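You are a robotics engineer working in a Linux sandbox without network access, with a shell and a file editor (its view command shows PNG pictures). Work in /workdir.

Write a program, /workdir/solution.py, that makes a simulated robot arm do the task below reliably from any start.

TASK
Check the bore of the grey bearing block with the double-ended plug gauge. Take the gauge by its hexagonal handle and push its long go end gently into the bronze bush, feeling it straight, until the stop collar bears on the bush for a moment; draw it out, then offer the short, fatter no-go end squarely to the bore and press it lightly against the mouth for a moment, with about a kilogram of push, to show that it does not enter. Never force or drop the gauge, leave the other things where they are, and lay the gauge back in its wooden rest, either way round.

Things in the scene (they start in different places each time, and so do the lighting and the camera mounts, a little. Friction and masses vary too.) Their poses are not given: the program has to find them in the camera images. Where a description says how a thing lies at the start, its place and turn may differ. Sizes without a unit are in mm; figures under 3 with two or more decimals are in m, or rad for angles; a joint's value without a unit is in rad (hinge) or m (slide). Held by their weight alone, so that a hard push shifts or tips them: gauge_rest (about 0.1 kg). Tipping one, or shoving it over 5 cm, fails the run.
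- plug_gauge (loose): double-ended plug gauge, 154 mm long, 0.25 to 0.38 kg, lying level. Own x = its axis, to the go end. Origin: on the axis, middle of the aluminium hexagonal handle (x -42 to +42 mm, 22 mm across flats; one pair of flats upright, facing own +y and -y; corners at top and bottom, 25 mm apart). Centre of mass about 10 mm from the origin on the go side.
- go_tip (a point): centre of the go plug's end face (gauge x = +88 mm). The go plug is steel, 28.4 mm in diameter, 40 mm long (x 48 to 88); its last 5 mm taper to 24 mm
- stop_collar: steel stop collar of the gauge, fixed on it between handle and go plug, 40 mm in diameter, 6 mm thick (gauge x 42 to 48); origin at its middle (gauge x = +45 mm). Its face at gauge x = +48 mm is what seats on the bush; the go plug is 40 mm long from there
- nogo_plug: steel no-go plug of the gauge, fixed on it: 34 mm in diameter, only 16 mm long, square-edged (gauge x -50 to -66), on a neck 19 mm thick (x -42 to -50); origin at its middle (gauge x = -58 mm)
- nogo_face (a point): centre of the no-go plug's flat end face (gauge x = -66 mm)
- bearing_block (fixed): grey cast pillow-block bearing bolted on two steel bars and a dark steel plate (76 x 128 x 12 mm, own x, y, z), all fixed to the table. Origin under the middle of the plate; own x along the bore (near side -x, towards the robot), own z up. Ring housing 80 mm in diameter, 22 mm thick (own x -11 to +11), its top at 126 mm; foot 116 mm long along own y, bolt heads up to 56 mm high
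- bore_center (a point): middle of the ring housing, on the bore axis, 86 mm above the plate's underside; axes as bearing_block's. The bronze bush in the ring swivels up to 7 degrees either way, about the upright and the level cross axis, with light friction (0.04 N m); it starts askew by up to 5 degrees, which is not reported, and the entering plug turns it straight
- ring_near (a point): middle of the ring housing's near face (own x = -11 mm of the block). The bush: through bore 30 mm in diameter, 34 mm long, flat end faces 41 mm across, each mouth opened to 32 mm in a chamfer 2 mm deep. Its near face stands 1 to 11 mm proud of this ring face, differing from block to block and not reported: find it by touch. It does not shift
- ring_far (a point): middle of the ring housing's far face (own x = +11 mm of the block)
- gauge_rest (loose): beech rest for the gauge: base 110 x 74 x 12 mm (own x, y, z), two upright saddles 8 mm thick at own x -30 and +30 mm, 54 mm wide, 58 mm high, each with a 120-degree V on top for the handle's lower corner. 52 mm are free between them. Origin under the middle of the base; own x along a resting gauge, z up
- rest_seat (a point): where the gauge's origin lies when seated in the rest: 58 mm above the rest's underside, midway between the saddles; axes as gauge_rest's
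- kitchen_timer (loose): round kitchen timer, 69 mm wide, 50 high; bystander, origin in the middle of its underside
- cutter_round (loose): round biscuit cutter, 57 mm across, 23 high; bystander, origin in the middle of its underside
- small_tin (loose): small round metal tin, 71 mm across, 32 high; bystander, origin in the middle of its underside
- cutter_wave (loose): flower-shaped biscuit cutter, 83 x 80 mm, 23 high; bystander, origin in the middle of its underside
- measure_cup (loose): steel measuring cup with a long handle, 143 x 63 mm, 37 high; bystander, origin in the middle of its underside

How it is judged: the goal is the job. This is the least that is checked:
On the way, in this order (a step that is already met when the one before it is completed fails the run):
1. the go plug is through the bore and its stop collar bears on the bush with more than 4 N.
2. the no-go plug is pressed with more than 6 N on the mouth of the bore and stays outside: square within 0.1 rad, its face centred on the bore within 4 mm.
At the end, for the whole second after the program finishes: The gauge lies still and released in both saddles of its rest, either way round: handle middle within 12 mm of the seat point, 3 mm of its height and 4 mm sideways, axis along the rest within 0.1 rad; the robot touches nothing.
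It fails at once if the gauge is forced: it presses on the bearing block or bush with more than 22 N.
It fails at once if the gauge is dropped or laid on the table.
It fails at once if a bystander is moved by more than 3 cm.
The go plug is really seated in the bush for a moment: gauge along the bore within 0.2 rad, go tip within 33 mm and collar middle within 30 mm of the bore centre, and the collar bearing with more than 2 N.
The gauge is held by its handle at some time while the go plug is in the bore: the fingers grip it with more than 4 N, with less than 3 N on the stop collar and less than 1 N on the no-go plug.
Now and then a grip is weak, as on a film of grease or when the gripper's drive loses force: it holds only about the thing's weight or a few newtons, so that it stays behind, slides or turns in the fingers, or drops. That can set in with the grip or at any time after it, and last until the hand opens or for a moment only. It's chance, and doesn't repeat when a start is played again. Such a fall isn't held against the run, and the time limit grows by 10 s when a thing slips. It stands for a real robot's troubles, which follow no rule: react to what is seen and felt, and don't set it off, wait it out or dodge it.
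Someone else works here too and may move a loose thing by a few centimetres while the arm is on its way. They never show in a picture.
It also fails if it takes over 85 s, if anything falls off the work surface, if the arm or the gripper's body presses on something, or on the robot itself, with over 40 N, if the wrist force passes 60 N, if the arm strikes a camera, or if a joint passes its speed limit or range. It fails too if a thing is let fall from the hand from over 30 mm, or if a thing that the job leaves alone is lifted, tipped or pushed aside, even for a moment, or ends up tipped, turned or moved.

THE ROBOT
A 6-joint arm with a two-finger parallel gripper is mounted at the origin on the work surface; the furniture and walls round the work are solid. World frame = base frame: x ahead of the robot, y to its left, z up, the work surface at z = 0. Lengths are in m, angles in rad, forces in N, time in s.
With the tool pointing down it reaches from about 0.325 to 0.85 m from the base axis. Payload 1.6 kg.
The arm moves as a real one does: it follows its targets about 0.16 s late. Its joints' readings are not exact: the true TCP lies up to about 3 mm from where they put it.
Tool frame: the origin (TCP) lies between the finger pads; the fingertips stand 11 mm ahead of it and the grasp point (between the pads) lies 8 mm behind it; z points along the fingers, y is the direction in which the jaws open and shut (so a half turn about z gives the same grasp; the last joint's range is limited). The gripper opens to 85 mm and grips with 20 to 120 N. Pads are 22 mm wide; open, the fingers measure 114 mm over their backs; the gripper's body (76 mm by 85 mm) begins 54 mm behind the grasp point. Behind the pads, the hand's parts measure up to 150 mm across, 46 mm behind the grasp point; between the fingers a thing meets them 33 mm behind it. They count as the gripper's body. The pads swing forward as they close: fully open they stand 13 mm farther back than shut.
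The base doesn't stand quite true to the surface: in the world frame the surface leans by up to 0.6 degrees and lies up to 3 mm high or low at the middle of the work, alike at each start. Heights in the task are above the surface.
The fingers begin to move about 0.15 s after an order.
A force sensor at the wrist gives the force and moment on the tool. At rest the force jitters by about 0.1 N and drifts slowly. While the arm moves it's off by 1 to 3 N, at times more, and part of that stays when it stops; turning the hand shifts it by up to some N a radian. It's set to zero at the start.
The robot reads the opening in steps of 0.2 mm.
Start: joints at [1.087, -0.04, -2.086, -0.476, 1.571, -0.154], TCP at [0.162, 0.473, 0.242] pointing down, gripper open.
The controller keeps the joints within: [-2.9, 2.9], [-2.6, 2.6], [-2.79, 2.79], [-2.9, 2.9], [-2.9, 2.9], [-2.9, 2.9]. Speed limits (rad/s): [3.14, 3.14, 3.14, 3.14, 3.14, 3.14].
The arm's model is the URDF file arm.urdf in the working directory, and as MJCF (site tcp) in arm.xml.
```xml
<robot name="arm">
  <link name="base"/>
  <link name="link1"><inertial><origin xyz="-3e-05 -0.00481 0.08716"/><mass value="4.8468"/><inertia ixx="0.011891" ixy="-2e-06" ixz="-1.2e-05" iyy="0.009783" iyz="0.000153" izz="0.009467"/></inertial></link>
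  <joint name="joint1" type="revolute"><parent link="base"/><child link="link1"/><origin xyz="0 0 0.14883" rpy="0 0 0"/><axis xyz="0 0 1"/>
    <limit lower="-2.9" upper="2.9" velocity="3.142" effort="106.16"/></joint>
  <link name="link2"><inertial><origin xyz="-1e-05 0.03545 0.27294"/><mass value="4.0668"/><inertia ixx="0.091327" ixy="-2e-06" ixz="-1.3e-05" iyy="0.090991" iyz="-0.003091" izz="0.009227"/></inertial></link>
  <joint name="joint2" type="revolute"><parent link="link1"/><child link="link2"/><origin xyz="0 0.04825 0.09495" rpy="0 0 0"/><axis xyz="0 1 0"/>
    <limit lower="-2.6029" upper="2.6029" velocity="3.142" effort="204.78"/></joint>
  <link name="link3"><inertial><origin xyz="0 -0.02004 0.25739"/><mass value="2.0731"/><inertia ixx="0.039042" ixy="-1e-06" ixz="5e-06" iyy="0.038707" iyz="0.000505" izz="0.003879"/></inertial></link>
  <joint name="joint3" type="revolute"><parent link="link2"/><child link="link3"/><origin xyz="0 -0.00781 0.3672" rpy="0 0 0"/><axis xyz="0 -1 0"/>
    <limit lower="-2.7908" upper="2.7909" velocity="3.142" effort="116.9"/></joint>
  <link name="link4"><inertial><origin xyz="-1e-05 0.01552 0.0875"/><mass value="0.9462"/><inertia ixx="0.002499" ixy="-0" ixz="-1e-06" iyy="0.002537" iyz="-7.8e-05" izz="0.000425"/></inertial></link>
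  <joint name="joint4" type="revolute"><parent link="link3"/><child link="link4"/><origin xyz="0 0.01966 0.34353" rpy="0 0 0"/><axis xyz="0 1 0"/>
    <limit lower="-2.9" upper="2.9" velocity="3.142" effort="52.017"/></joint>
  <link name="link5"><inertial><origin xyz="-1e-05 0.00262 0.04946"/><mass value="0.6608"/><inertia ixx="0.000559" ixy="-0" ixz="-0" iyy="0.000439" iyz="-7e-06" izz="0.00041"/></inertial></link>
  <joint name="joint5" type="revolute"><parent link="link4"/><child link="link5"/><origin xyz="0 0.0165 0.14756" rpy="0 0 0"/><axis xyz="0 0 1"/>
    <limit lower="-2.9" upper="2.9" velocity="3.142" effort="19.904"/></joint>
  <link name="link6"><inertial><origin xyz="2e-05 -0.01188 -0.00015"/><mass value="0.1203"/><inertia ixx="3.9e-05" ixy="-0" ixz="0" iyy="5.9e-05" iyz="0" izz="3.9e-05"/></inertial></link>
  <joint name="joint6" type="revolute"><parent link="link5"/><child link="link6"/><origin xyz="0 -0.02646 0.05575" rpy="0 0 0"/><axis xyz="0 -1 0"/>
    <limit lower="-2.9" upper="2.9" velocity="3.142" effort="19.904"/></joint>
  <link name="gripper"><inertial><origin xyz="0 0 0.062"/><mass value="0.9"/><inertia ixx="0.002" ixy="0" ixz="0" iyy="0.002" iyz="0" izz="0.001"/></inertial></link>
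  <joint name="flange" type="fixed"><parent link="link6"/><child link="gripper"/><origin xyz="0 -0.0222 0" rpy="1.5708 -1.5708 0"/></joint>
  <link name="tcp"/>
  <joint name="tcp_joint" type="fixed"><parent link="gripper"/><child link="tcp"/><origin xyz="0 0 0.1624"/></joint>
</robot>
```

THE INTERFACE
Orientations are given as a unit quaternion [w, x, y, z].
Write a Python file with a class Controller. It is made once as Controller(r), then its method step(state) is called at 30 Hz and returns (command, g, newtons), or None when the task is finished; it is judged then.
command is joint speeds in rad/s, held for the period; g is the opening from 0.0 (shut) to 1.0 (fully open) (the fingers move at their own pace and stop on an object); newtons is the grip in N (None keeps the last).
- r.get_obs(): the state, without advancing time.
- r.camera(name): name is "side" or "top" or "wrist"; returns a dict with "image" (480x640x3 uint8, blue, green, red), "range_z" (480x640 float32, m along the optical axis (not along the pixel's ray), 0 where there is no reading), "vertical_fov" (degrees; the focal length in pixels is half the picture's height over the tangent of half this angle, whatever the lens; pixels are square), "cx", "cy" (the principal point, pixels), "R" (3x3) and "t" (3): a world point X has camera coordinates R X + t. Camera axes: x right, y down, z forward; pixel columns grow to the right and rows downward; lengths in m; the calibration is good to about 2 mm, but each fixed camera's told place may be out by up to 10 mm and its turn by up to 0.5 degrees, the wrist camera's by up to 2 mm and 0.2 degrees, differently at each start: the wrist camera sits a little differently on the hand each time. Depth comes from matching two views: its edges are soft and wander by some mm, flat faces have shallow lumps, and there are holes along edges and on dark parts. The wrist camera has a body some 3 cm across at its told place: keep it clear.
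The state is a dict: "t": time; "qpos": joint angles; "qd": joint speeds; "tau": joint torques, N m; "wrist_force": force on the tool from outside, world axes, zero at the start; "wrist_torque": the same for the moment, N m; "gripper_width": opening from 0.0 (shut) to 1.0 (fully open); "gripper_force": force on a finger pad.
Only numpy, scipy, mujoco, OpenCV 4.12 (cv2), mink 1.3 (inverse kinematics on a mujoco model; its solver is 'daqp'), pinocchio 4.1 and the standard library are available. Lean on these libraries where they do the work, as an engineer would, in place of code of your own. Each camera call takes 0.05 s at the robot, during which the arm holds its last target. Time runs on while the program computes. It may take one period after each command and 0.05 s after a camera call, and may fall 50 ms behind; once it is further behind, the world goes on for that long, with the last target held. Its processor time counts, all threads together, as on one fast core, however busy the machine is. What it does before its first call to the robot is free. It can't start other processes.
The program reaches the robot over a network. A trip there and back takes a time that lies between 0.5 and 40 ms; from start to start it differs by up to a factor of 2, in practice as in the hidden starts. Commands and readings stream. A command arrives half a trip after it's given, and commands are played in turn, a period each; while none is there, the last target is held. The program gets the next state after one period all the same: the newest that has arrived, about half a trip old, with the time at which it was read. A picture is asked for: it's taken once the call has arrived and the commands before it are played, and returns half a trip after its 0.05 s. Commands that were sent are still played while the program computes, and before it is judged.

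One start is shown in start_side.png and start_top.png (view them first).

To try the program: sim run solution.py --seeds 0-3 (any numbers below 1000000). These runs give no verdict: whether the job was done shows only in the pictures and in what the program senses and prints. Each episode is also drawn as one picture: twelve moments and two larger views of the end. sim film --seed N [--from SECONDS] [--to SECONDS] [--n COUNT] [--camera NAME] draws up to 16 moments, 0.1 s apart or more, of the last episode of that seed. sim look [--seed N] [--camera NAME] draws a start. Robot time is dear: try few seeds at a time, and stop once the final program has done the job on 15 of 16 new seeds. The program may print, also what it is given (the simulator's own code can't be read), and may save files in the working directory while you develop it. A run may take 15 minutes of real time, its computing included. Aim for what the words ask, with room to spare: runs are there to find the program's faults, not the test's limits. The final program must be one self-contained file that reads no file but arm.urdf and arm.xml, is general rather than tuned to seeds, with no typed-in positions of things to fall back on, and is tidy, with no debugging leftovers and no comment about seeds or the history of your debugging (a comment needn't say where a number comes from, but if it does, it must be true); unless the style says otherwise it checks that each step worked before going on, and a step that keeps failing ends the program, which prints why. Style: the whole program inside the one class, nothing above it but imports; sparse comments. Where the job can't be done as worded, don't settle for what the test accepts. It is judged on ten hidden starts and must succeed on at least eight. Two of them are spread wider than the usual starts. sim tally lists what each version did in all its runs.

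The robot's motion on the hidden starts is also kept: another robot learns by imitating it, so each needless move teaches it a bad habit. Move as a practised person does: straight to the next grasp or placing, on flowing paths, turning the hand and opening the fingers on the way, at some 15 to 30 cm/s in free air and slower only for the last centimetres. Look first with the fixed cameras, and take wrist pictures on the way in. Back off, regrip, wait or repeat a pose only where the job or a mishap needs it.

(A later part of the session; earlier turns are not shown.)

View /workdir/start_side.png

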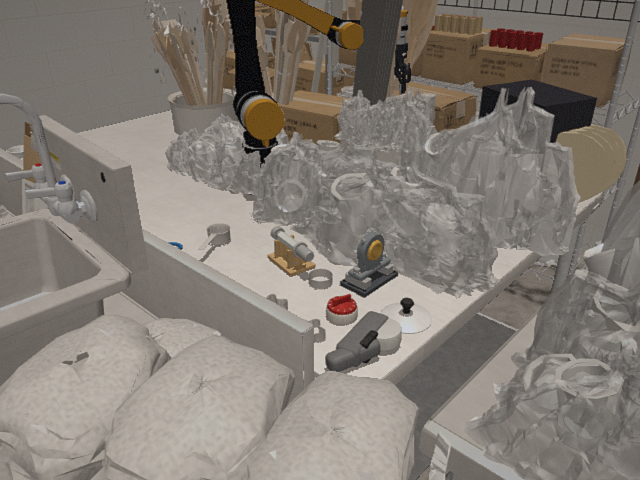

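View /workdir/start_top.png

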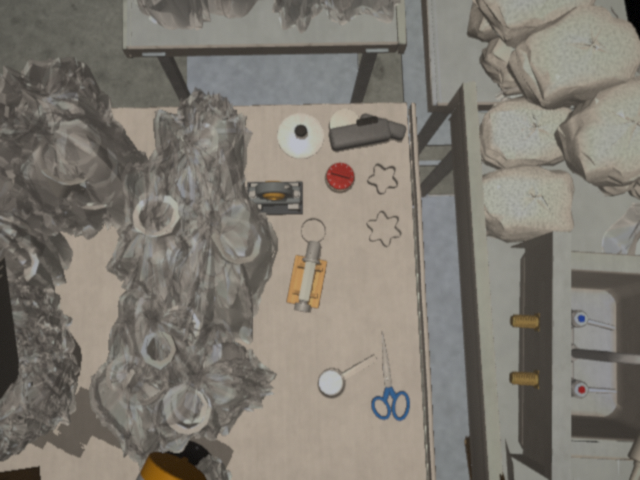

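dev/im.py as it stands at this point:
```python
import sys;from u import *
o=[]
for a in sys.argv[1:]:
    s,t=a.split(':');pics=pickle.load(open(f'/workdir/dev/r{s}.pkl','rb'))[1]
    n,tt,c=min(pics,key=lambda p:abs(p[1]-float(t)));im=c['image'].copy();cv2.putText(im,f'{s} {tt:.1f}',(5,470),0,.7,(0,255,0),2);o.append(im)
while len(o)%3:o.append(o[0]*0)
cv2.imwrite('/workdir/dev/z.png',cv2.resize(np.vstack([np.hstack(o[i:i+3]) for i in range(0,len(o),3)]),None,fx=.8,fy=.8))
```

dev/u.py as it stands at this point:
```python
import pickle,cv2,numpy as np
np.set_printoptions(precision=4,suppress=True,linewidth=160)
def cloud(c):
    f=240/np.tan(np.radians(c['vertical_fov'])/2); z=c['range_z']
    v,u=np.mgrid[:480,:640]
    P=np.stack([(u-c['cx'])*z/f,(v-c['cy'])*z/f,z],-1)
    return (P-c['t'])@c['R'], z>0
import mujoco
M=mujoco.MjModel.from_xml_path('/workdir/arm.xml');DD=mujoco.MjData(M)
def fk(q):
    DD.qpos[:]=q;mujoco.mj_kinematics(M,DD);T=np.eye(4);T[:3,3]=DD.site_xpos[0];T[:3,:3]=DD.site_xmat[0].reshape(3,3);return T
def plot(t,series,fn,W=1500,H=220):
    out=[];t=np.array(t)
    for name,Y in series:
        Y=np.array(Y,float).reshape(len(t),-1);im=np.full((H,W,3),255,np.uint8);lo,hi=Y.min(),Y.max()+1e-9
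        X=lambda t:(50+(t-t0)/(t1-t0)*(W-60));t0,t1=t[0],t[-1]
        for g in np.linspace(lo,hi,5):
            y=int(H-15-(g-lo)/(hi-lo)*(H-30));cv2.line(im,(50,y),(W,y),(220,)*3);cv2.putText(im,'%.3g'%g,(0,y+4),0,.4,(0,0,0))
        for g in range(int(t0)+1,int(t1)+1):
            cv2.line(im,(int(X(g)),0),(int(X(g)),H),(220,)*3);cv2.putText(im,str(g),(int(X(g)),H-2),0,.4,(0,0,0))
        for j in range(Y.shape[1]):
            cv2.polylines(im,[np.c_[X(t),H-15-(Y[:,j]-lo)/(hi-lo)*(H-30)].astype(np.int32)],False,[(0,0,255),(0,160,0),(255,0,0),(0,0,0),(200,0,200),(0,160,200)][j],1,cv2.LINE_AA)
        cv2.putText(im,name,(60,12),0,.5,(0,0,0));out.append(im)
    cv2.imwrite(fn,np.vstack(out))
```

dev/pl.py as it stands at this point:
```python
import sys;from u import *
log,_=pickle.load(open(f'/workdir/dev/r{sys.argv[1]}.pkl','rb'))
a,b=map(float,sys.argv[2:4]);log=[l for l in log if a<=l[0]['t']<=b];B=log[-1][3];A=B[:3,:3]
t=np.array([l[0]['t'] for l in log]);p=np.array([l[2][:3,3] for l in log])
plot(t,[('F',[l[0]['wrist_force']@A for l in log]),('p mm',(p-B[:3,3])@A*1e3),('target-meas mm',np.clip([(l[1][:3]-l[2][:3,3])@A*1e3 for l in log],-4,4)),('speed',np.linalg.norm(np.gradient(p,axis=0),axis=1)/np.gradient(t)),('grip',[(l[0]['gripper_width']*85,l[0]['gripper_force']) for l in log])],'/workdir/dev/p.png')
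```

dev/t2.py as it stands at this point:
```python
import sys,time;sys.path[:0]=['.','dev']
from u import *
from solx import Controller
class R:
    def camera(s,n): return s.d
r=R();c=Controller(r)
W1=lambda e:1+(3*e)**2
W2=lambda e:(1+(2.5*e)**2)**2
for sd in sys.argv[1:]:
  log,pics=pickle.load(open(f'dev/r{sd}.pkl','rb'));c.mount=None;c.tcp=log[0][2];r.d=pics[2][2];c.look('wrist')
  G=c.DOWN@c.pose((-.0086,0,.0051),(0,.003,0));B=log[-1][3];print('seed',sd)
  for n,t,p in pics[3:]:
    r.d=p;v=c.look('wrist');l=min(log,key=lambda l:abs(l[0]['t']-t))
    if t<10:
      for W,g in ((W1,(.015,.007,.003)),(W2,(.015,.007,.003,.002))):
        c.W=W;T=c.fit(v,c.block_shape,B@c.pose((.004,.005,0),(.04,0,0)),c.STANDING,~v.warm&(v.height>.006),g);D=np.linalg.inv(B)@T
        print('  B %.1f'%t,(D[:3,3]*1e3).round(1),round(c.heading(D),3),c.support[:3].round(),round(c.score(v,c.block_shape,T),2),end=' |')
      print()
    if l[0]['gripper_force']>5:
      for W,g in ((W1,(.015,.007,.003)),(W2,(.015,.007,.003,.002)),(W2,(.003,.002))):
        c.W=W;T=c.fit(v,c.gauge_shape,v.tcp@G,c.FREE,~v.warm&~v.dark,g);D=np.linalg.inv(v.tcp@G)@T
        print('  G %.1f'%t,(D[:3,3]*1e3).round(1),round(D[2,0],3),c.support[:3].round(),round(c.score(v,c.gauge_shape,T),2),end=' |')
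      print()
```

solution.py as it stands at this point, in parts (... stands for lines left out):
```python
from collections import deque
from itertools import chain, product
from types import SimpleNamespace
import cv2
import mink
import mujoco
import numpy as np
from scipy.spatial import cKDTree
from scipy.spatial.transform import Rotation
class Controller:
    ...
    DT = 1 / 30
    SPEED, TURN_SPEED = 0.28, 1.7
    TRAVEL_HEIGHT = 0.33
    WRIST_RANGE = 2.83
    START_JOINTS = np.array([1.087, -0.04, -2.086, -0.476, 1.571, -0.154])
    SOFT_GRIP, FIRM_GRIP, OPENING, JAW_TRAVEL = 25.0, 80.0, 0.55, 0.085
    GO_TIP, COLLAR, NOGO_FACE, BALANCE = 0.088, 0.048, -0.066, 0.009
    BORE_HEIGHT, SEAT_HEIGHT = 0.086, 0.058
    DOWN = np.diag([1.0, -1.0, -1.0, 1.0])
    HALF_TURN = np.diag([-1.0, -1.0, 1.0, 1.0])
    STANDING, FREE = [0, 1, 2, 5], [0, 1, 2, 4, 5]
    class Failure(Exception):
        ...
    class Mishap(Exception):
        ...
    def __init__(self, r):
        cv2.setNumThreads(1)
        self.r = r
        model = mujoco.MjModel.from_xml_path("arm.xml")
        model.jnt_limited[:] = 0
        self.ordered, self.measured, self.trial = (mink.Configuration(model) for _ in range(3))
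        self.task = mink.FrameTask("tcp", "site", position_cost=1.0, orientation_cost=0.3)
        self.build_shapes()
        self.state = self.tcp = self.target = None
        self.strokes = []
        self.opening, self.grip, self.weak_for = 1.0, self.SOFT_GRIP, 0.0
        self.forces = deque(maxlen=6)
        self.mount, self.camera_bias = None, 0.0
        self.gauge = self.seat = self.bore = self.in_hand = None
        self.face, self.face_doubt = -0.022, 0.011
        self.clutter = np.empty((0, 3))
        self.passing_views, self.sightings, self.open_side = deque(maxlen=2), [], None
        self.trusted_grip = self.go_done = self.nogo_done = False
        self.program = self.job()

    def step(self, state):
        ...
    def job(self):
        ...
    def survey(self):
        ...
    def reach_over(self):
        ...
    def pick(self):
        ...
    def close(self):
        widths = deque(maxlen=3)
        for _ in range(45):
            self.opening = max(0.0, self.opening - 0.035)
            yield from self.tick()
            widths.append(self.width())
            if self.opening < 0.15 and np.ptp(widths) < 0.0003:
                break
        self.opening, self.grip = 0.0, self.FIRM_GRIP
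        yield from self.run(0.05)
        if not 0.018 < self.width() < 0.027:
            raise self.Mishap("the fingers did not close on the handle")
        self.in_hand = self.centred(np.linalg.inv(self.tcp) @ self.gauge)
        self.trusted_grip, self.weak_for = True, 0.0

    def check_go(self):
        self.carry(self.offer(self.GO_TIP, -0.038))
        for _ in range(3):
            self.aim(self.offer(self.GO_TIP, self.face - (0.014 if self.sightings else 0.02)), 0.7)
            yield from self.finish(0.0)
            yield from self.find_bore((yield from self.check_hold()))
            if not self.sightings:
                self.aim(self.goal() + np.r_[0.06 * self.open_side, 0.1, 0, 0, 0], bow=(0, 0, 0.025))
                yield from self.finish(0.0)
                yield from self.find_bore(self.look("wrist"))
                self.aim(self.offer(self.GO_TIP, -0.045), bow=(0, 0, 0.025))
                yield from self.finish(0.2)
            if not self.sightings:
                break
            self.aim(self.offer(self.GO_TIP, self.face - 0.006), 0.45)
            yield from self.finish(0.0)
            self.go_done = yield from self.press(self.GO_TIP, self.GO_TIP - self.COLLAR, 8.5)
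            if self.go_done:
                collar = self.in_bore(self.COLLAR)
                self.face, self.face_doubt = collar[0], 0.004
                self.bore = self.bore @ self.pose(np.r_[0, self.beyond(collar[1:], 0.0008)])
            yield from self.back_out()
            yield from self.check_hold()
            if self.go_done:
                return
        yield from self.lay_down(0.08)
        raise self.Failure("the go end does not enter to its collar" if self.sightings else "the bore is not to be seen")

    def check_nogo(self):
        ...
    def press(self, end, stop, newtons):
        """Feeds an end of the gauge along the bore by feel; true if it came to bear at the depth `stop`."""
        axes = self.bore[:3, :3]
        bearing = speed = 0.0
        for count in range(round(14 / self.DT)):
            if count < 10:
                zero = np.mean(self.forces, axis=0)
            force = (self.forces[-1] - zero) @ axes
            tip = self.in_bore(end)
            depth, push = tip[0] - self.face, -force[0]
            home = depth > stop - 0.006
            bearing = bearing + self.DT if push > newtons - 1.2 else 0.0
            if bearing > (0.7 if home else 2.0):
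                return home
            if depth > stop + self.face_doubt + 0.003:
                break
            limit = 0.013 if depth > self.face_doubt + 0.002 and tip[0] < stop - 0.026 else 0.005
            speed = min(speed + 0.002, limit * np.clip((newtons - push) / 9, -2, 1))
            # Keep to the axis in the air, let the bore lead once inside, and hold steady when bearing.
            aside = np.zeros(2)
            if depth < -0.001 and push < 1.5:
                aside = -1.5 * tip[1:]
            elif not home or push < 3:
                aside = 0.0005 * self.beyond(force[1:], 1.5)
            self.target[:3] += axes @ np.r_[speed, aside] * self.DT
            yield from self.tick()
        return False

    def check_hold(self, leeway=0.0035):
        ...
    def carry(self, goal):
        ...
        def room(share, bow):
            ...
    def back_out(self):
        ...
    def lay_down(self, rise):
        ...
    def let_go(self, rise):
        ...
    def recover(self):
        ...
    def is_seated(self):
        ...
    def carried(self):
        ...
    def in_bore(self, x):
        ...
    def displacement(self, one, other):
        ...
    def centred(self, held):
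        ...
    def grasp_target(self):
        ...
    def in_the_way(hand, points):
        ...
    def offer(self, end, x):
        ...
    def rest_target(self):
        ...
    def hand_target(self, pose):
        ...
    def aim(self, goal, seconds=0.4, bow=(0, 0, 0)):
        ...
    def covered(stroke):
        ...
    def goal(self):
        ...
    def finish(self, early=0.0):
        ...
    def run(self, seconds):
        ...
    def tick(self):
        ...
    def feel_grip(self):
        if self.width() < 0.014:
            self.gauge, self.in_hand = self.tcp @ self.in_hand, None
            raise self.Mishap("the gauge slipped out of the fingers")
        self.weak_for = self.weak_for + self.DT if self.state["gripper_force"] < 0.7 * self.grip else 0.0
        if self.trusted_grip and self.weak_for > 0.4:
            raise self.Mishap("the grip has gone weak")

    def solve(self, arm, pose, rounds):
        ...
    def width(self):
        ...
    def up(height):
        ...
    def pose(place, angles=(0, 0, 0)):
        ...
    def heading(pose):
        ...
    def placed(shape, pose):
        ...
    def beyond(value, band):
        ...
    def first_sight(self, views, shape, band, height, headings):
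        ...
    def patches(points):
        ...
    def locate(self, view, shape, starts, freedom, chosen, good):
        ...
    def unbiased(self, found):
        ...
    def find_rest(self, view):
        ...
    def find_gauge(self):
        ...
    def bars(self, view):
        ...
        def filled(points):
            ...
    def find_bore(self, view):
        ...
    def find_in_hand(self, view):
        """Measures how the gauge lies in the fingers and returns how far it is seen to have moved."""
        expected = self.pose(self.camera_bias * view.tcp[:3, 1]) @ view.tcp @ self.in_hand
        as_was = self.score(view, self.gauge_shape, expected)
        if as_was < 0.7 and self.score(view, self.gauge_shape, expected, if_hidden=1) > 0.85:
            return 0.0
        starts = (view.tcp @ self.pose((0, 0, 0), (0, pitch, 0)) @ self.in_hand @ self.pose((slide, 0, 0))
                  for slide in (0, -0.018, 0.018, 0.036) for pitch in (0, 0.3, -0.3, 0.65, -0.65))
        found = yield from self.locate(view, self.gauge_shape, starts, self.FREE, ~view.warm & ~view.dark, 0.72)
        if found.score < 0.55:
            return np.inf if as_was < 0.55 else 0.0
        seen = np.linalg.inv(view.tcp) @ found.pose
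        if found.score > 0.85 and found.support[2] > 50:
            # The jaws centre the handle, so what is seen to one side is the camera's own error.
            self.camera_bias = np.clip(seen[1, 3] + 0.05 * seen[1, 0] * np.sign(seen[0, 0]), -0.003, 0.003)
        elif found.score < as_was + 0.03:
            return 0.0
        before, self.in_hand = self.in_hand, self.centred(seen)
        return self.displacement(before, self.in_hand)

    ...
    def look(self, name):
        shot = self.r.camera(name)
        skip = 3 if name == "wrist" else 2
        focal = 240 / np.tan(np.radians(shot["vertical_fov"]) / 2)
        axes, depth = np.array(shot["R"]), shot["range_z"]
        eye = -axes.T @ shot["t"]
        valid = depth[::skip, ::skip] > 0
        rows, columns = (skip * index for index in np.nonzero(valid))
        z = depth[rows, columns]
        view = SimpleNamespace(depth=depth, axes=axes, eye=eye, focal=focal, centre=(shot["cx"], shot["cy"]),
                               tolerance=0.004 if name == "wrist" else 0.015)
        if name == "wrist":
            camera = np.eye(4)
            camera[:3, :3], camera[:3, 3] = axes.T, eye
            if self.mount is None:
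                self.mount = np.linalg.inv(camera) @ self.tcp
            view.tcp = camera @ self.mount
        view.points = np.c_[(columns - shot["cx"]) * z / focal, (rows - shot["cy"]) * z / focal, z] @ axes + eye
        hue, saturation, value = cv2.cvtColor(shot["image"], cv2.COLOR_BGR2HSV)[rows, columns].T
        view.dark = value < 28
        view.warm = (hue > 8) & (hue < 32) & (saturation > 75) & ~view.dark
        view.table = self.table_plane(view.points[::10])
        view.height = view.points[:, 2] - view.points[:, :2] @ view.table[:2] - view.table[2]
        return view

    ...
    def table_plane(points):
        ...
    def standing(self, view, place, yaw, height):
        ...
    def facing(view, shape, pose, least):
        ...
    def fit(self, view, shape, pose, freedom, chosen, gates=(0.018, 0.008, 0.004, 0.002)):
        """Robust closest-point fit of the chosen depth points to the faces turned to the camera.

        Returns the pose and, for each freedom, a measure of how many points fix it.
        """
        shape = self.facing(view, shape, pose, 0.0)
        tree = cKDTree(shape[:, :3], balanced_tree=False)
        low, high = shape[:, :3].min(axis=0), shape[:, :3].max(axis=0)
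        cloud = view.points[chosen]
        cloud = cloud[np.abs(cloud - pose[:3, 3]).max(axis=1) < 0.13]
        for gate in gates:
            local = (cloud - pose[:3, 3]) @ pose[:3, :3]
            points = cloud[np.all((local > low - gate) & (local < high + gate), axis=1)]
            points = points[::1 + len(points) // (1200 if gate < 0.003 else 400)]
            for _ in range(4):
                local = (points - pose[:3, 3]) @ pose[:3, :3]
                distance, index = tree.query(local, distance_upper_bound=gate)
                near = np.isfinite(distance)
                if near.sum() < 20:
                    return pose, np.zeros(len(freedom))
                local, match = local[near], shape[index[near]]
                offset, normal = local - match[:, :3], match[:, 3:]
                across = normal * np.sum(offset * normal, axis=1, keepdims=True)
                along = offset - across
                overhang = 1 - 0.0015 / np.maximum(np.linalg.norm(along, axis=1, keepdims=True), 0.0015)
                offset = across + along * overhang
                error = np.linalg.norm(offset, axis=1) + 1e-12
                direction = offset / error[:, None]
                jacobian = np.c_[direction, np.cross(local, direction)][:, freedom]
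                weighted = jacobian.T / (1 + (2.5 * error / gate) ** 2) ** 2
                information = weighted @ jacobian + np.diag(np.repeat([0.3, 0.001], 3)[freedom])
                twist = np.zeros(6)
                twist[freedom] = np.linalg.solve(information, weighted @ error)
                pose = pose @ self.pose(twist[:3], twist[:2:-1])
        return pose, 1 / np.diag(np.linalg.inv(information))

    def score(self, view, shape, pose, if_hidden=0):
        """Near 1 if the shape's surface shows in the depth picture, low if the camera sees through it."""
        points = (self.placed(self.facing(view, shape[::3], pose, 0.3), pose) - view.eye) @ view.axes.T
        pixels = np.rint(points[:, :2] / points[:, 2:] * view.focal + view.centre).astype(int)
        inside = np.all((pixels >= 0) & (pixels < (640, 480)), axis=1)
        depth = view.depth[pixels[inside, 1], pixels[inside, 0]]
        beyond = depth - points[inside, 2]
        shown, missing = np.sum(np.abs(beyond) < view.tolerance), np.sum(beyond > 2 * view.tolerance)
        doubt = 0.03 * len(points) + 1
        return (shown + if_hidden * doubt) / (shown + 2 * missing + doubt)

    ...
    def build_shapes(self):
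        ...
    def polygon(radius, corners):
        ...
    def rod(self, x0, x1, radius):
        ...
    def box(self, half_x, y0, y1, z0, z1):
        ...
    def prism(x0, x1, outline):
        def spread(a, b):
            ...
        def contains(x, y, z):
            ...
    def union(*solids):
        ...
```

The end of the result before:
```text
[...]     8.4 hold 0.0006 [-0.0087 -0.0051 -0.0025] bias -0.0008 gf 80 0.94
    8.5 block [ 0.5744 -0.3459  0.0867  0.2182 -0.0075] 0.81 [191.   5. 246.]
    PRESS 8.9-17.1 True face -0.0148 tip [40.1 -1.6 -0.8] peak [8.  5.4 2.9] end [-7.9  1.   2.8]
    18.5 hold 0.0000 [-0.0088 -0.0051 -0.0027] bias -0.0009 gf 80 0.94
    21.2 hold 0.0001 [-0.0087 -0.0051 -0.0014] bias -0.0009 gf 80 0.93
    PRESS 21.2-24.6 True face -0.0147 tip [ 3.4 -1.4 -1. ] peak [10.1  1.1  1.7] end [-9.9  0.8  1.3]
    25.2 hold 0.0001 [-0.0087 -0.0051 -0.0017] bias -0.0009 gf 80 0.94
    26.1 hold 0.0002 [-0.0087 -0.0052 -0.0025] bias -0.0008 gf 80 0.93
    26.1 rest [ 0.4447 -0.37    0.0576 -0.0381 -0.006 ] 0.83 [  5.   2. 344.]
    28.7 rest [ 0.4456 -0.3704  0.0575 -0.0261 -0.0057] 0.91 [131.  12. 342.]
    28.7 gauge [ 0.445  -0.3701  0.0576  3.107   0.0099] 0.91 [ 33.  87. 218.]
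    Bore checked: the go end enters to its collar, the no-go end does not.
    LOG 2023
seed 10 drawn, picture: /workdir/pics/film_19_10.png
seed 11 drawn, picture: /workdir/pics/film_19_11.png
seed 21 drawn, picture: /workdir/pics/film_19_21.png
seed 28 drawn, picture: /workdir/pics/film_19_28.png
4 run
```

```bash
cd /workdir; python dev/im.py 28:4.7 28:5.4 21:4.6 21:8.4 11:4.4 11:8.1; python - <<'E'
import sys;sys.path[:0]=['dev']
from u import *
o=[]
for s in (28,21,11):
    p=pickle.load(open(f'dev/r{s}.pkl','rb'))[1][1][2]
    o.append(cv2.resize(p['image'][190:310,250:410],(512,384),interpolation=cv2.INTER_CUBIC))
cv2.imwrite('dev/z.png',np.vstack([cv2.imread('dev/z.png'),np.hstack(o)]))
E
python dev/pl.py 21 6 27
```

View /workdir/dev/z.png

View /workdir/dev/p.png

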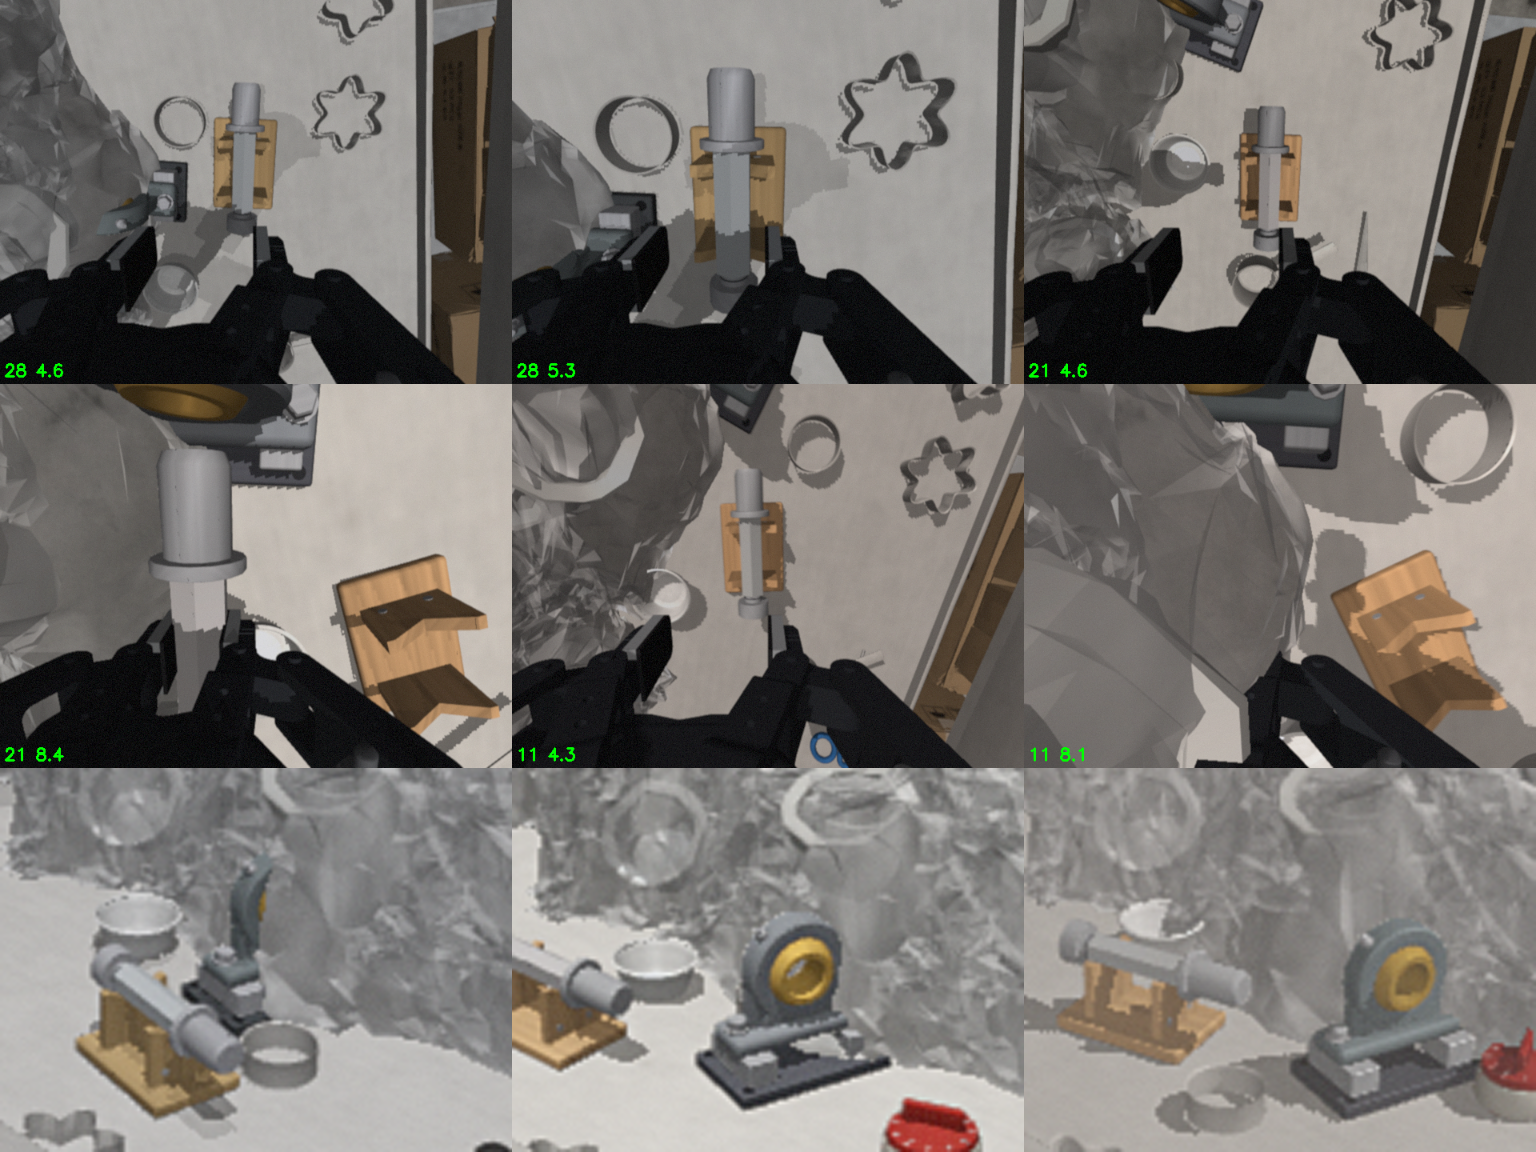

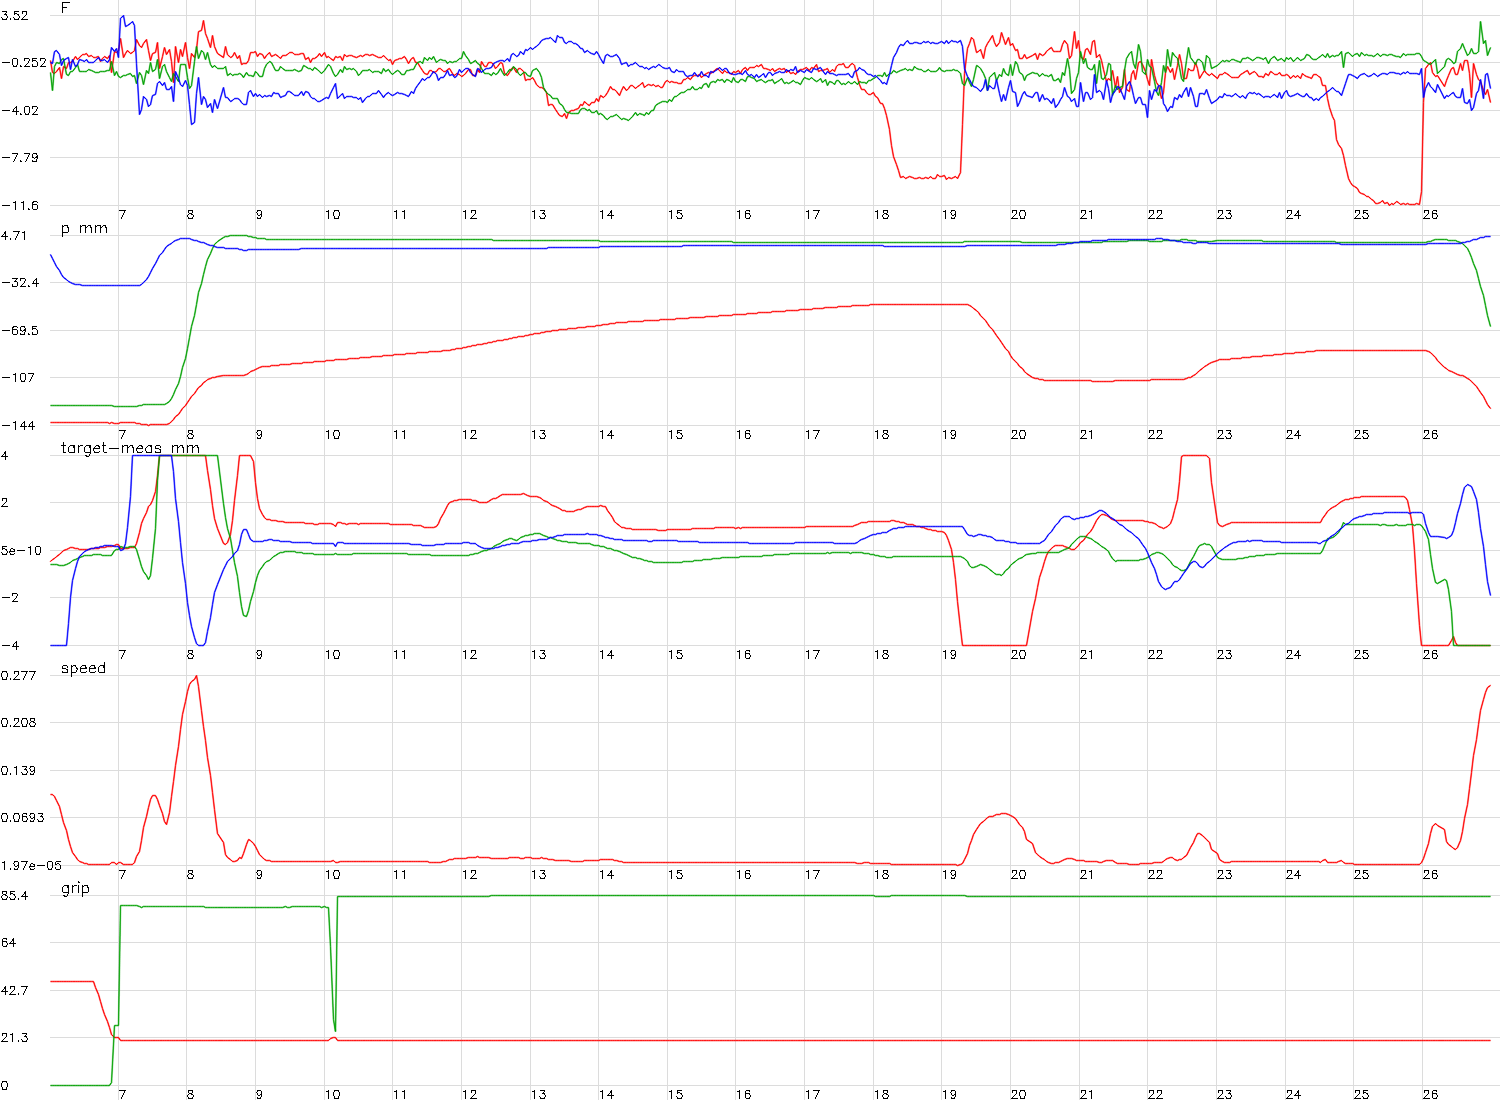

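```bash
cd /workdir; cp dev/ed.py dev/edit4.py; cat >> dev/edit4.py <<'EOF'
# grip dips
rep("self.trusted_grip = self.go_done","self.trusted_grip = self.faltered = self.go_done")
rep('''        self.weak_for = self.weak_for + self.DT if self.state["gripper_force"] < 0.7 * self.grip else 0.0
''','''        if self.state["gripper_force"] < 0.7 * self.grip:
            self.weak_for += self.DT
        elif self.weak_for:
            self.weak_for, self.faltered = 0.0, True
''')
rep('''        yield from self.run(0.05)
''','''        for _ in range(9):
            yield from self.tick()
            if self.state["gripper_force"] > 0.8 * self.grip:
                break
''')
rep("self.trusted_grip, self.weak_for = True, 0.0","self.trusted_grip, self.faltered, self.weak_for = True, False, 0.0")
rep('''            if count < 10:
''','''            if self.faltered:
                yield from self.check_hold()
            if count < 10:
''')
rep('''        if as_was < 0.7 and self.score(view, self.gauge_shape, expected, if_hidden=1) > 0.85:
            return 0.0
''','''        faltered, self.faltered = self.faltered, False
        if as_was < 0.7 and self.score(view, self.gauge_shape, expected, if_hidden=1) > 0.85:
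            return np.inf if faltered else 0.0
''')
rep("# Keep to the axis in the air, let the bore lead once inside, and hold steady when bearing.","# Outside the bore keep to its axis; inside let it lead, until the collar bears.")
rep("if depth < -0.001 and push < 1.5:","if stop == 0 or (depth < -0.001 and push < 1.5):")
rep("collar[0], 0.004","collar[0], 0.006")
# pictures with normals
between("        valid = depth[::skip","        view.table =",'''        rows, columns = np.mgrid[:480:skip, :640:skip]
        z = depth[::skip, ::skip]
        valid = z > 0
        grid = np.dstack([(columns - shot["cx"]) * z / focal, (rows - shot["cy"]) * z / focal, z])
        smooth = cv2.blur(grid, (3, 3)) / np.maximum(cv2.blur(valid * 1.0, (3, 3)), 0.01)[..., None]
        normals = np.cross(np.gradient(smooth, axis=0)[valid], np.gradient(smooth, axis=1)[valid])
        normals /= np.linalg.norm(normals, axis=1, keepdims=True) + 1e-15
        view = SimpleNamespace(depth=depth, axes=axes, eye=eye, focal=focal, centre=(shot["cx"], shot["cy"]),
                               points=grid[valid] @ axes + eye, normals=normals @ axes,
                               tolerance=0.003 if name == "wrist" else 0.015, sharp=name == "wrist")
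        if name == "wrist":
            camera = np.eye(4)
            camera[:3, :3], camera[:3, 3] = axes.T, eye
            if self.mount is None:
                self.mount = np.linalg.inv(camera) @ self.tcp
            view.tcp = camera @ self.mount
        colour = cv2.cvtColor(shot["image"], cv2.COLOR_BGR2HSV)
        view.warm_pixels = cv2.inRange(colour, (9, 76, 28), (31, 255, 255)) > 0
        view.warm, view.dark = view.warm_pixels[::skip, ::skip][valid], colour[::skip, ::skip, 2][valid] < 28
''')
rep('skip = 3 if name == "wrist" else 2','skip = 3 if name == "wrist" else 1')
between("        cloud = view.points[chosen]","                offset, normal =",'''        cloud = np.flatnonzero(chosen)
        cloud = cloud[np.abs(view.points[cloud] - pose[:3, 3]).max(axis=1) < 0.13]
        for gate in gates:
            local = (view.points[cloud] - pose[:3, 3]) @ pose[:3, :3]
            used = cloud[np.all((local > low - gate) & (local < high + gate), axis=1)]
            used = used[::1 + len(used) // (1200 if gate < 0.003 else 500)]
            for _ in range(4):
                local = (view.points[used] - pose[:3, 3]) @ pose[:3, :3]
                distance, index = tree.query(local, distance_upper_bound=gate)
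                match, near = shape[index % len(shape)], np.isfinite(distance)
                if view.sharp:
                    near &= np.sum(view.normals[used] @ pose[:3, :3] * match[:, 3:], axis=1) > self.AGREE
                if near.sum() < 20:
                    return pose, np.zeros(len(freedom))
                local, match = local[near], match[near]
''')
rep('''        depth = view.depth[pixels[inside, 1], pixels[inside, 0]]
        beyond = depth - points[inside, 2]
''','''        columns, rows = pixels[inside].T
        beyond = view.depth[rows, columns] - points[inside, 2]
        if shape is self.block_shape:
            beyond[view.warm_pixels[rows, columns]] = -np.inf
''')
open('/workdir/solution.py','w').write(s)
EOF
python dev/edit4.py
cat > dev/t3.py <<'E'
import sys,time;sys.path[:0]=['.','dev']
from u import *
from solution import Controller
class R:
    def camera(s,n): return s.d[n]
r=R();c=Controller(r);c.AGREE=-2
P=lambda T:np.r_[T[:3,3],c.heading(T)]
rng=np.random.default_rng(0)
for sd,tr in ((28,None),(21,(.5149,-.2279,-.26)),(11,(.586,-.1946,-.255)),(5,(.619,-.1995,.152)),(7,(.594,-.216,-.146)),(10,(.5746,-.345,.218))):
  log,pics=pickle.load(open(f'dev/r{sd}.pkl','rb'));c.mount=None
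  r.d={p[0]:p[2] for p in pics[:3]};c.program=c.survey();t=time.process_time();c.step(log[0][0]);c.step(log[0][0]);print('seed',sd,P(c.bore),P(c.seat),time.process_time()-t,[round(c.score(c.look(n),c.block_shape,c.bore),2) for n in ('top','side')])
  if tr is None: tr=(.45,-.195,-.15)
  for n,t,p in pics[3:]:
    if t>9.5: break
    r.d={n:p};v=c.look(n);S=[c.standing(v,tr[:2]+rng.uniform(-.01,.01,2),tr[2]+rng.uniform(-.12,.12),.086) for _ in range(16)]
    for A in (-2,.3,.6,.8):
      c.AGREE=A;F=[c.fit(v,c.block_shape,s,c.STANDING,~v.warm&(v.height>.006)) for s in S];sc=np.array([c.score(v,c.block_shape,f[0]) for f in F])
      E=np.array([(P(f[0])[[0,1,3]]-tr)*[1e3,1e3,50] for f in F]);g=abs(E).max(1)<2
      print('  %.1f'%t,A,'ok',g.sum(),'best',E[sc.argmax()].round(1),sc.max().round(2),F[sc.argmax()][1][:3].round(),'bad max',sc[~g].max(initial=0).round(2),E[~g][sc[~g].argmax()].round(1) if (~g).any() else '')
E
OMP_NUM_THREADS=1 python dev/t3.py
```

```text
seed 28 [ 0.4558 -0.1781  0.0913  0.8021] [ 0.4905 -0.3147  0.0515 -0.1782] 0.8907858089999999 [np.float64(0.84), np.float64(0.87)]
  4.6 -2 ok 0 best [31.  11.3 -3.3] 0.79 [ 10.  48. 108.] bad max 0.79 [31.  11.3 -3.3]
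  4.6 0.3 ok 0 best [30.1 11.5 -1.7] 0.8 [  9.  46. 102.] bad max 0.8 [30.1 11.5 -1.7]
  4.6 0.6 ok 0 best [30.2 11.4 -2.2] 0.8 [ 8. 43. 70.] bad max 0.8 [30.2 11.4 -2.2]
  4.6 0.8 ok 0 best [30.4 11.2 -2.7] 0.79 [ 7. 37. 37.] bad max 0.79 [30.4 11.2 -2.7]
  5.3 -2 ok 0 best [31.5 11.6 -3.5] 0.79 [ 6. 12. 75.] bad max 0.79 [31.5 11.6 -3.5]
  5.3 0.3 ok 0 best [31.4 11.7 -3.2] 0.79 [ 5.  8. 76.] bad max 0.79 [31.4 11.7 -3.2]
  5.3 0.6 ok 0 best [31.4 11.7 -3.3] 0.79 [ 5.  8. 62.] bad max 0.79 [31.4 11.7 -3.3]
  5.3 0.8 ok 0 best [31.1 11.2 -3. ] 0.77 [ 4.  8. 47.] bad max 0.77 [31.1 11.2 -3. ]
seed 21 [ 0.5197 -0.2232  0.0933 -0.1932] [ 0.3451 -0.3158  0.0584  0.0677] 1.0204298299999994 [np.float64(0.91), np.float64(0.86)]
  4.6 -2 ok 9 best [-0.1  0.4  0.1] 0.85 [ 37.  51. 170.] bad max 0.84 [-1.5  0.8  2.8]
  4.6 0.3 ok 15 best [ 0.1  0.4 -0.2] 0.86 [ 29.  52. 156.] bad max 0.45 [-15.3   1.6  16.1]
  4.6 0.6 ok 16 best [ 0.3  0.2 -0.5] 0.86 [ 24.  51. 107.] bad max 0.0 
  4.6 0.8 ok 16 best [ 0.1  0.1 -0.2] 0.86 [24. 46. 66.] bad max 0.0 
  5.3 -2 ok 7 best [-1.1  1.   0.5] 0.61 [  5.  10. 118.] bad max 0.5 [-6.5  5.   6.7]
  5.3 0.3 ok 14 best [ 0.4 -0.3 -1.3] 0.61 [  9.  14. 109.] bad max 0.24 [-28.5   9.3  30.3]
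  5.3 0.6 ok 16 best [ 0.4 -0.4 -1.4] 0.61 [ 9. 14. 88.] bad max 0.0 
  5.3 0.8 ok 16 best [ 0.4 -0.4 -1.5] 0.61 [ 8. 13. 67.] bad max 0.0 
  8.4 -2 ok 0 best [-1.4  0.8  3.5] 0.76 [ 28.   6. 113.] bad max 0.76 [-1.4  0.8  3.5]
  8.4 0.3 ok 12 best [ 1.2 -0.3 -0.9] 0.76 [33.  9. 95.] bad max 0.55 [-9.5  3.5 14.9]
  8.4 0.6 ok 16 best [ 1.2 -0.2 -1. ] 0.75 [29.  7. 83.] bad max 0.0 
  8.4 0.8 ok 16 best [ 1.1 -0.7 -1.1] 0.74 [37.  7. 90.] bad max 0.0 
seed 11 [ 0.5797 -0.1988  0.084  -0.3814] [ 0.3969 -0.2808  0.0542  0.2472] 0.7809706009999999 [np.float64(0.79), np.float64(0.89)]
  4.3 -2 ok 16 best [-0.5  0.4  0. ] 0.75 [  5.  14. 102.] bad max 0.0 
  4.3 0.3 ok 16 best [-0.3  0.2 -0.3] 0.76 [ 5. 14. 93.] bad max 0.0 
  4.3 0.6 ok 16 best [-0.2  0.2 -0.4] 0.76 [ 5. 14. 69.] bad max 0.0 
  4.3 0.8 ok 16 best [-0.2  0.4 -0.3] 0.75 [ 4. 15. 45.] bad max 0.0 
  5.1 -2 ok 2 best [-0.2  0.  -0.3] 0.41 [ 1.  4. 67.] bad max 0.38 [-8.9  6.6  9. ]
  5.1 0.3 ok 11 best [-6.9  5.4  7.1] 0.41 [ 1.  2. 62.] bad max 0.41 [-6.9  5.4  7.1]
  5.1 0.6 ok 12 best [-3.6  2.8  3.5] 0.41 [ 1.  3. 52.] bad max 0.41 [-3.6  2.8  3.5]
  5.1 0.8 ok 12 best [-3.5  2.7  3.4] 0.41 [ 1.  3. 45.] bad max 0.41 [-3.5  2.7  3.4]
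  8.1 -2 ok 16 best [0.1 0.8 0. ] 0.76 [ 30.   7. 238.] bad max 0.0 
  8.1 0.3 ok 16 best [0.  0.6 0.1] 0.74 [ 27.   5. 198.] bad max 0.0 
  8.1 0.6 ok 16 best [ 0.2  0.5 -0.2] 0.75 [ 28.   4. 174.] bad max 0.0 
  8.1 0.8 ok 16 best [ 0.2  0.3 -0.4] 0.75 [ 25.   5. 143.] bad max 0.0 
seed 5 [ 0.6163 -0.2062  0.0882  0.11  ] [ 0.4776 -0.29    0.057   0.1972] 0.7864121379999993 [np.float64(0.82), np.float64(0.95)]
  4.4 -2 ok 16 best [-0.1 -1.6  0. ] 0.89 [ 56.  33. 128.] bad max 0.0 
  4.4 0.3 ok 16 best [-0.1 -1.7 -0. ] 0.88 [ 52.  34. 113.] bad max 0.0 
  4.4 0.6 ok 16 best [-0.2 -1.7 -0. ] 0.88 [50. 34. 88.] bad max 0.0 
  4.4 0.8 ok 16 best [-0.2 -1.7 -0. ] 0.89 [50. 32. 70.] bad max 0.0 
  5.2 -2 ok 12 best [-0.4 -1.7  0.1] 0.83 [ 67.  27. 226.] bad max 0.37 [-12.9   0.6  12.1]
  5.2 0.3 ok 16 best [-0.3 -1.6  0. ] 0.83 [ 56.  27. 203.] bad max 0.0 
  5.2 0.6 ok 16 best [-0.3 -1.7  0.1] 0.83 [ 57.  25. 168.] bad max 0.0 
  5.2 0.8 ok 16 best [-0.2 -1.7 -0.1] 0.83 [ 53.  21. 145.] bad max 0.0 
  7.9 -2 ok 0 best [ 0.5 -2.4 -0.1] 0.83 [ 89.  17. 326.] bad max 0.83 [ 0.5 -2.4 -0.1]
  7.9 0.3 ok 0 best [ 0.6 -2.4 -0.2] 0.83 [ 82.  14. 305.] bad max 0.83 [ 0.6 -2.4 -0.2]
  7.9 0.6 ok 0 best [ 0.5 -2.3 -0.1] 0.83 [ 81.  15. 254.] bad max 0.83 [ 0.5 -2.3 -0.1]
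  7.9 0.8 ok 0 best [ 0.4 -2.4 -0.1] 0.83 [ 74.  14. 230.] bad max 0.83 [ 0.4 -2.4 -0.1]
  9.0 -2 ok 13 best [ 0.6 -1.4 -0.2] 0.77 [112.   5.  90.] bad max 0.61 [-3.8  2.9  5. ]
  9.0 0.3 ok 4 best [ 0.7 -1.6 -0.3] 0.76 [105.   3.  84.] bad max 0.76 [ 0.8 -2.1 -0.2]
  9.0 0.6 ok 0 best [ 0.8 -2.2 -0.3] 0.76 [106.   3.  63.] bad max 0.76 [ 0.8 -2.2 -0.3]
  9.0 0.8 ok 0 best [ 0.8 -2.4 -0.3] 0.75 [104.   5.  55.] bad max 0.75 [ 0.8 -2.4 -0.3]
seed 7 [ 0.5977 -0.218   0.0944 -0.1336] [ 0.419  -0.2352  0.0619  0.2191] 0.8194754559999993 [np.float64(0.86), np.float64(0.91)]
  4.1 -2 ok 16 best [-0.4  0.2  0.2] 0.78 [ 52.  20. 179.] bad max 0.0 
  4.1 0.3 ok 16 best [-0.4  0.2  0.1] 0.78 [ 49.  20. 154.] bad max 0.0 
  4.1 0.6 ok 16 best [-0.3  0.1 -0. ] 0.78 [ 48.  19. 107.] bad max 0.0 
  4.1 0.8 ok 16 best [-0.3  0.4 -0.2] 0.82 [44. 18. 71.] bad max 0.0 
  4.9 -2 ok 11 best [ 0.5  1.1 -0.4] 0.63 [ 17.   0. 194.] bad max 0.57 [-5.9  1.9  7. ]
  4.9 0.3 ok 15 best [ 0.5  0.4 -0.5] 0.63 [ 16.   0. 194.] bad max 0.49 [-12.1   4.8  13.4]
  4.9 0.6 ok 16 best [ 0.5  0.4 -0.4] 0.63 [ 14.   3. 155.] bad max 0.0 
  4.9 0.8 ok 15 best [ 0.6  1.5 -0.4] 0.62 [ 13.   0. 132.] bad max 0.61 [ 0.7  3.3 -0.2]
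  7.6 -2 ok 13 best [-0.2  0.7  0.5] 0.78 [ 21.  14. 247.] bad max 0.55 [-11.2   4.3  12.3]
  7.6 0.3 ok 16 best [-0.2  0.7  0.5] 0.78 [ 22.  12. 217.] bad max 0.0 
  7.6 0.6 ok 15 best [-0.2  0.7  0.4] 0.78 [ 21.  11. 185.] bad max 0.41 [ -1.7 -10.4   0.4]
  7.6 0.8 ok 15 best [-0.1  0.6  0.2] 0.78 [ 20.  11. 173.] bad max 0.4 [ -1.8 -11.4   0.2]
  8.8 -2 ok 11 best [ 0.5 -0.  -0.2] 0.79 [106.   6. 140.] bad max 0.65 [-5.6  4.4  9.2]
  8.8 0.3 ok 16 best [ 0.5 -0.  -0.2] 0.78 [100.   5. 115.] bad max 0.0 
  8.8 0.6 ok 16 best [ 0.4 -0.  -0.2] 0.78 [94.  4. 97.] bad max 0.0 
  8.8 0.8 ok 16 best [ 0.4 -0.1 -0.2] 0.78 [93.  4. 81.] bad max 0.0 
seed 10 [ 0.5756 -0.3474  0.0806  0.2108] [ 0.4437 -0.3682  0.0481 -0.0161] 0.8274829849999996 [np.float64(0.93), np.float64(0.91)]
  4.8 -2 ok 16 best [0.  0.  0.1] 0.8 [ 65.  33. 192.] bad max 0.0 
  4.8 0.3 ok 16 best [0.1 0.  0.1] 0.8 [ 66.  33. 178.] bad max 0.0 
  4.8 0.6 ok 16 best [0.  0.1 0.1] 0.8 [ 65.  30. 127.] bad max 0.0 
  4.8 0.8 ok 16 best [0.  0.2 0.1] 0.8 [ 69.  26. 109.] bad max 0.0 
  5.6 -2 ok 16 best [-0.  -0.  -0.1] 0.87 [198.  14. 362.] bad max 0.0 
  5.6 0.3 ok 16 best [-0.  -0.  -0.1] 0.87 [196.  14. 334.] bad max 0.0 
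  5.6 0.6 ok 16 best [-0.1  0.2 -0.1] 0.87 [196.  11. 286.] bad max 0.0 
  5.6 0.8 ok 16 best [-0.1  0.1 -0. ] 0.87 [191.  13. 251.] bad max 0.0 
  8.4 -2 ok 16 best [-0.3 -0.5  0. ] 0.81 [189.   3. 235.] bad max 0.0 
  8.4 0.3 ok 16 best [-0.3 -0.5  0. ] 0.81 [183.   3. 206.] bad max 0.0 
  8.4 0.6 ok 16 best [-0.3 -0.6 -0. ] 0.81 [183.   3. 172.] bad max 0.0 
  8.4 0.8 ok 16 best [-0.2 -1.1 -0. ] 0.8 [176.   5. 148.] bad max 0.0
```

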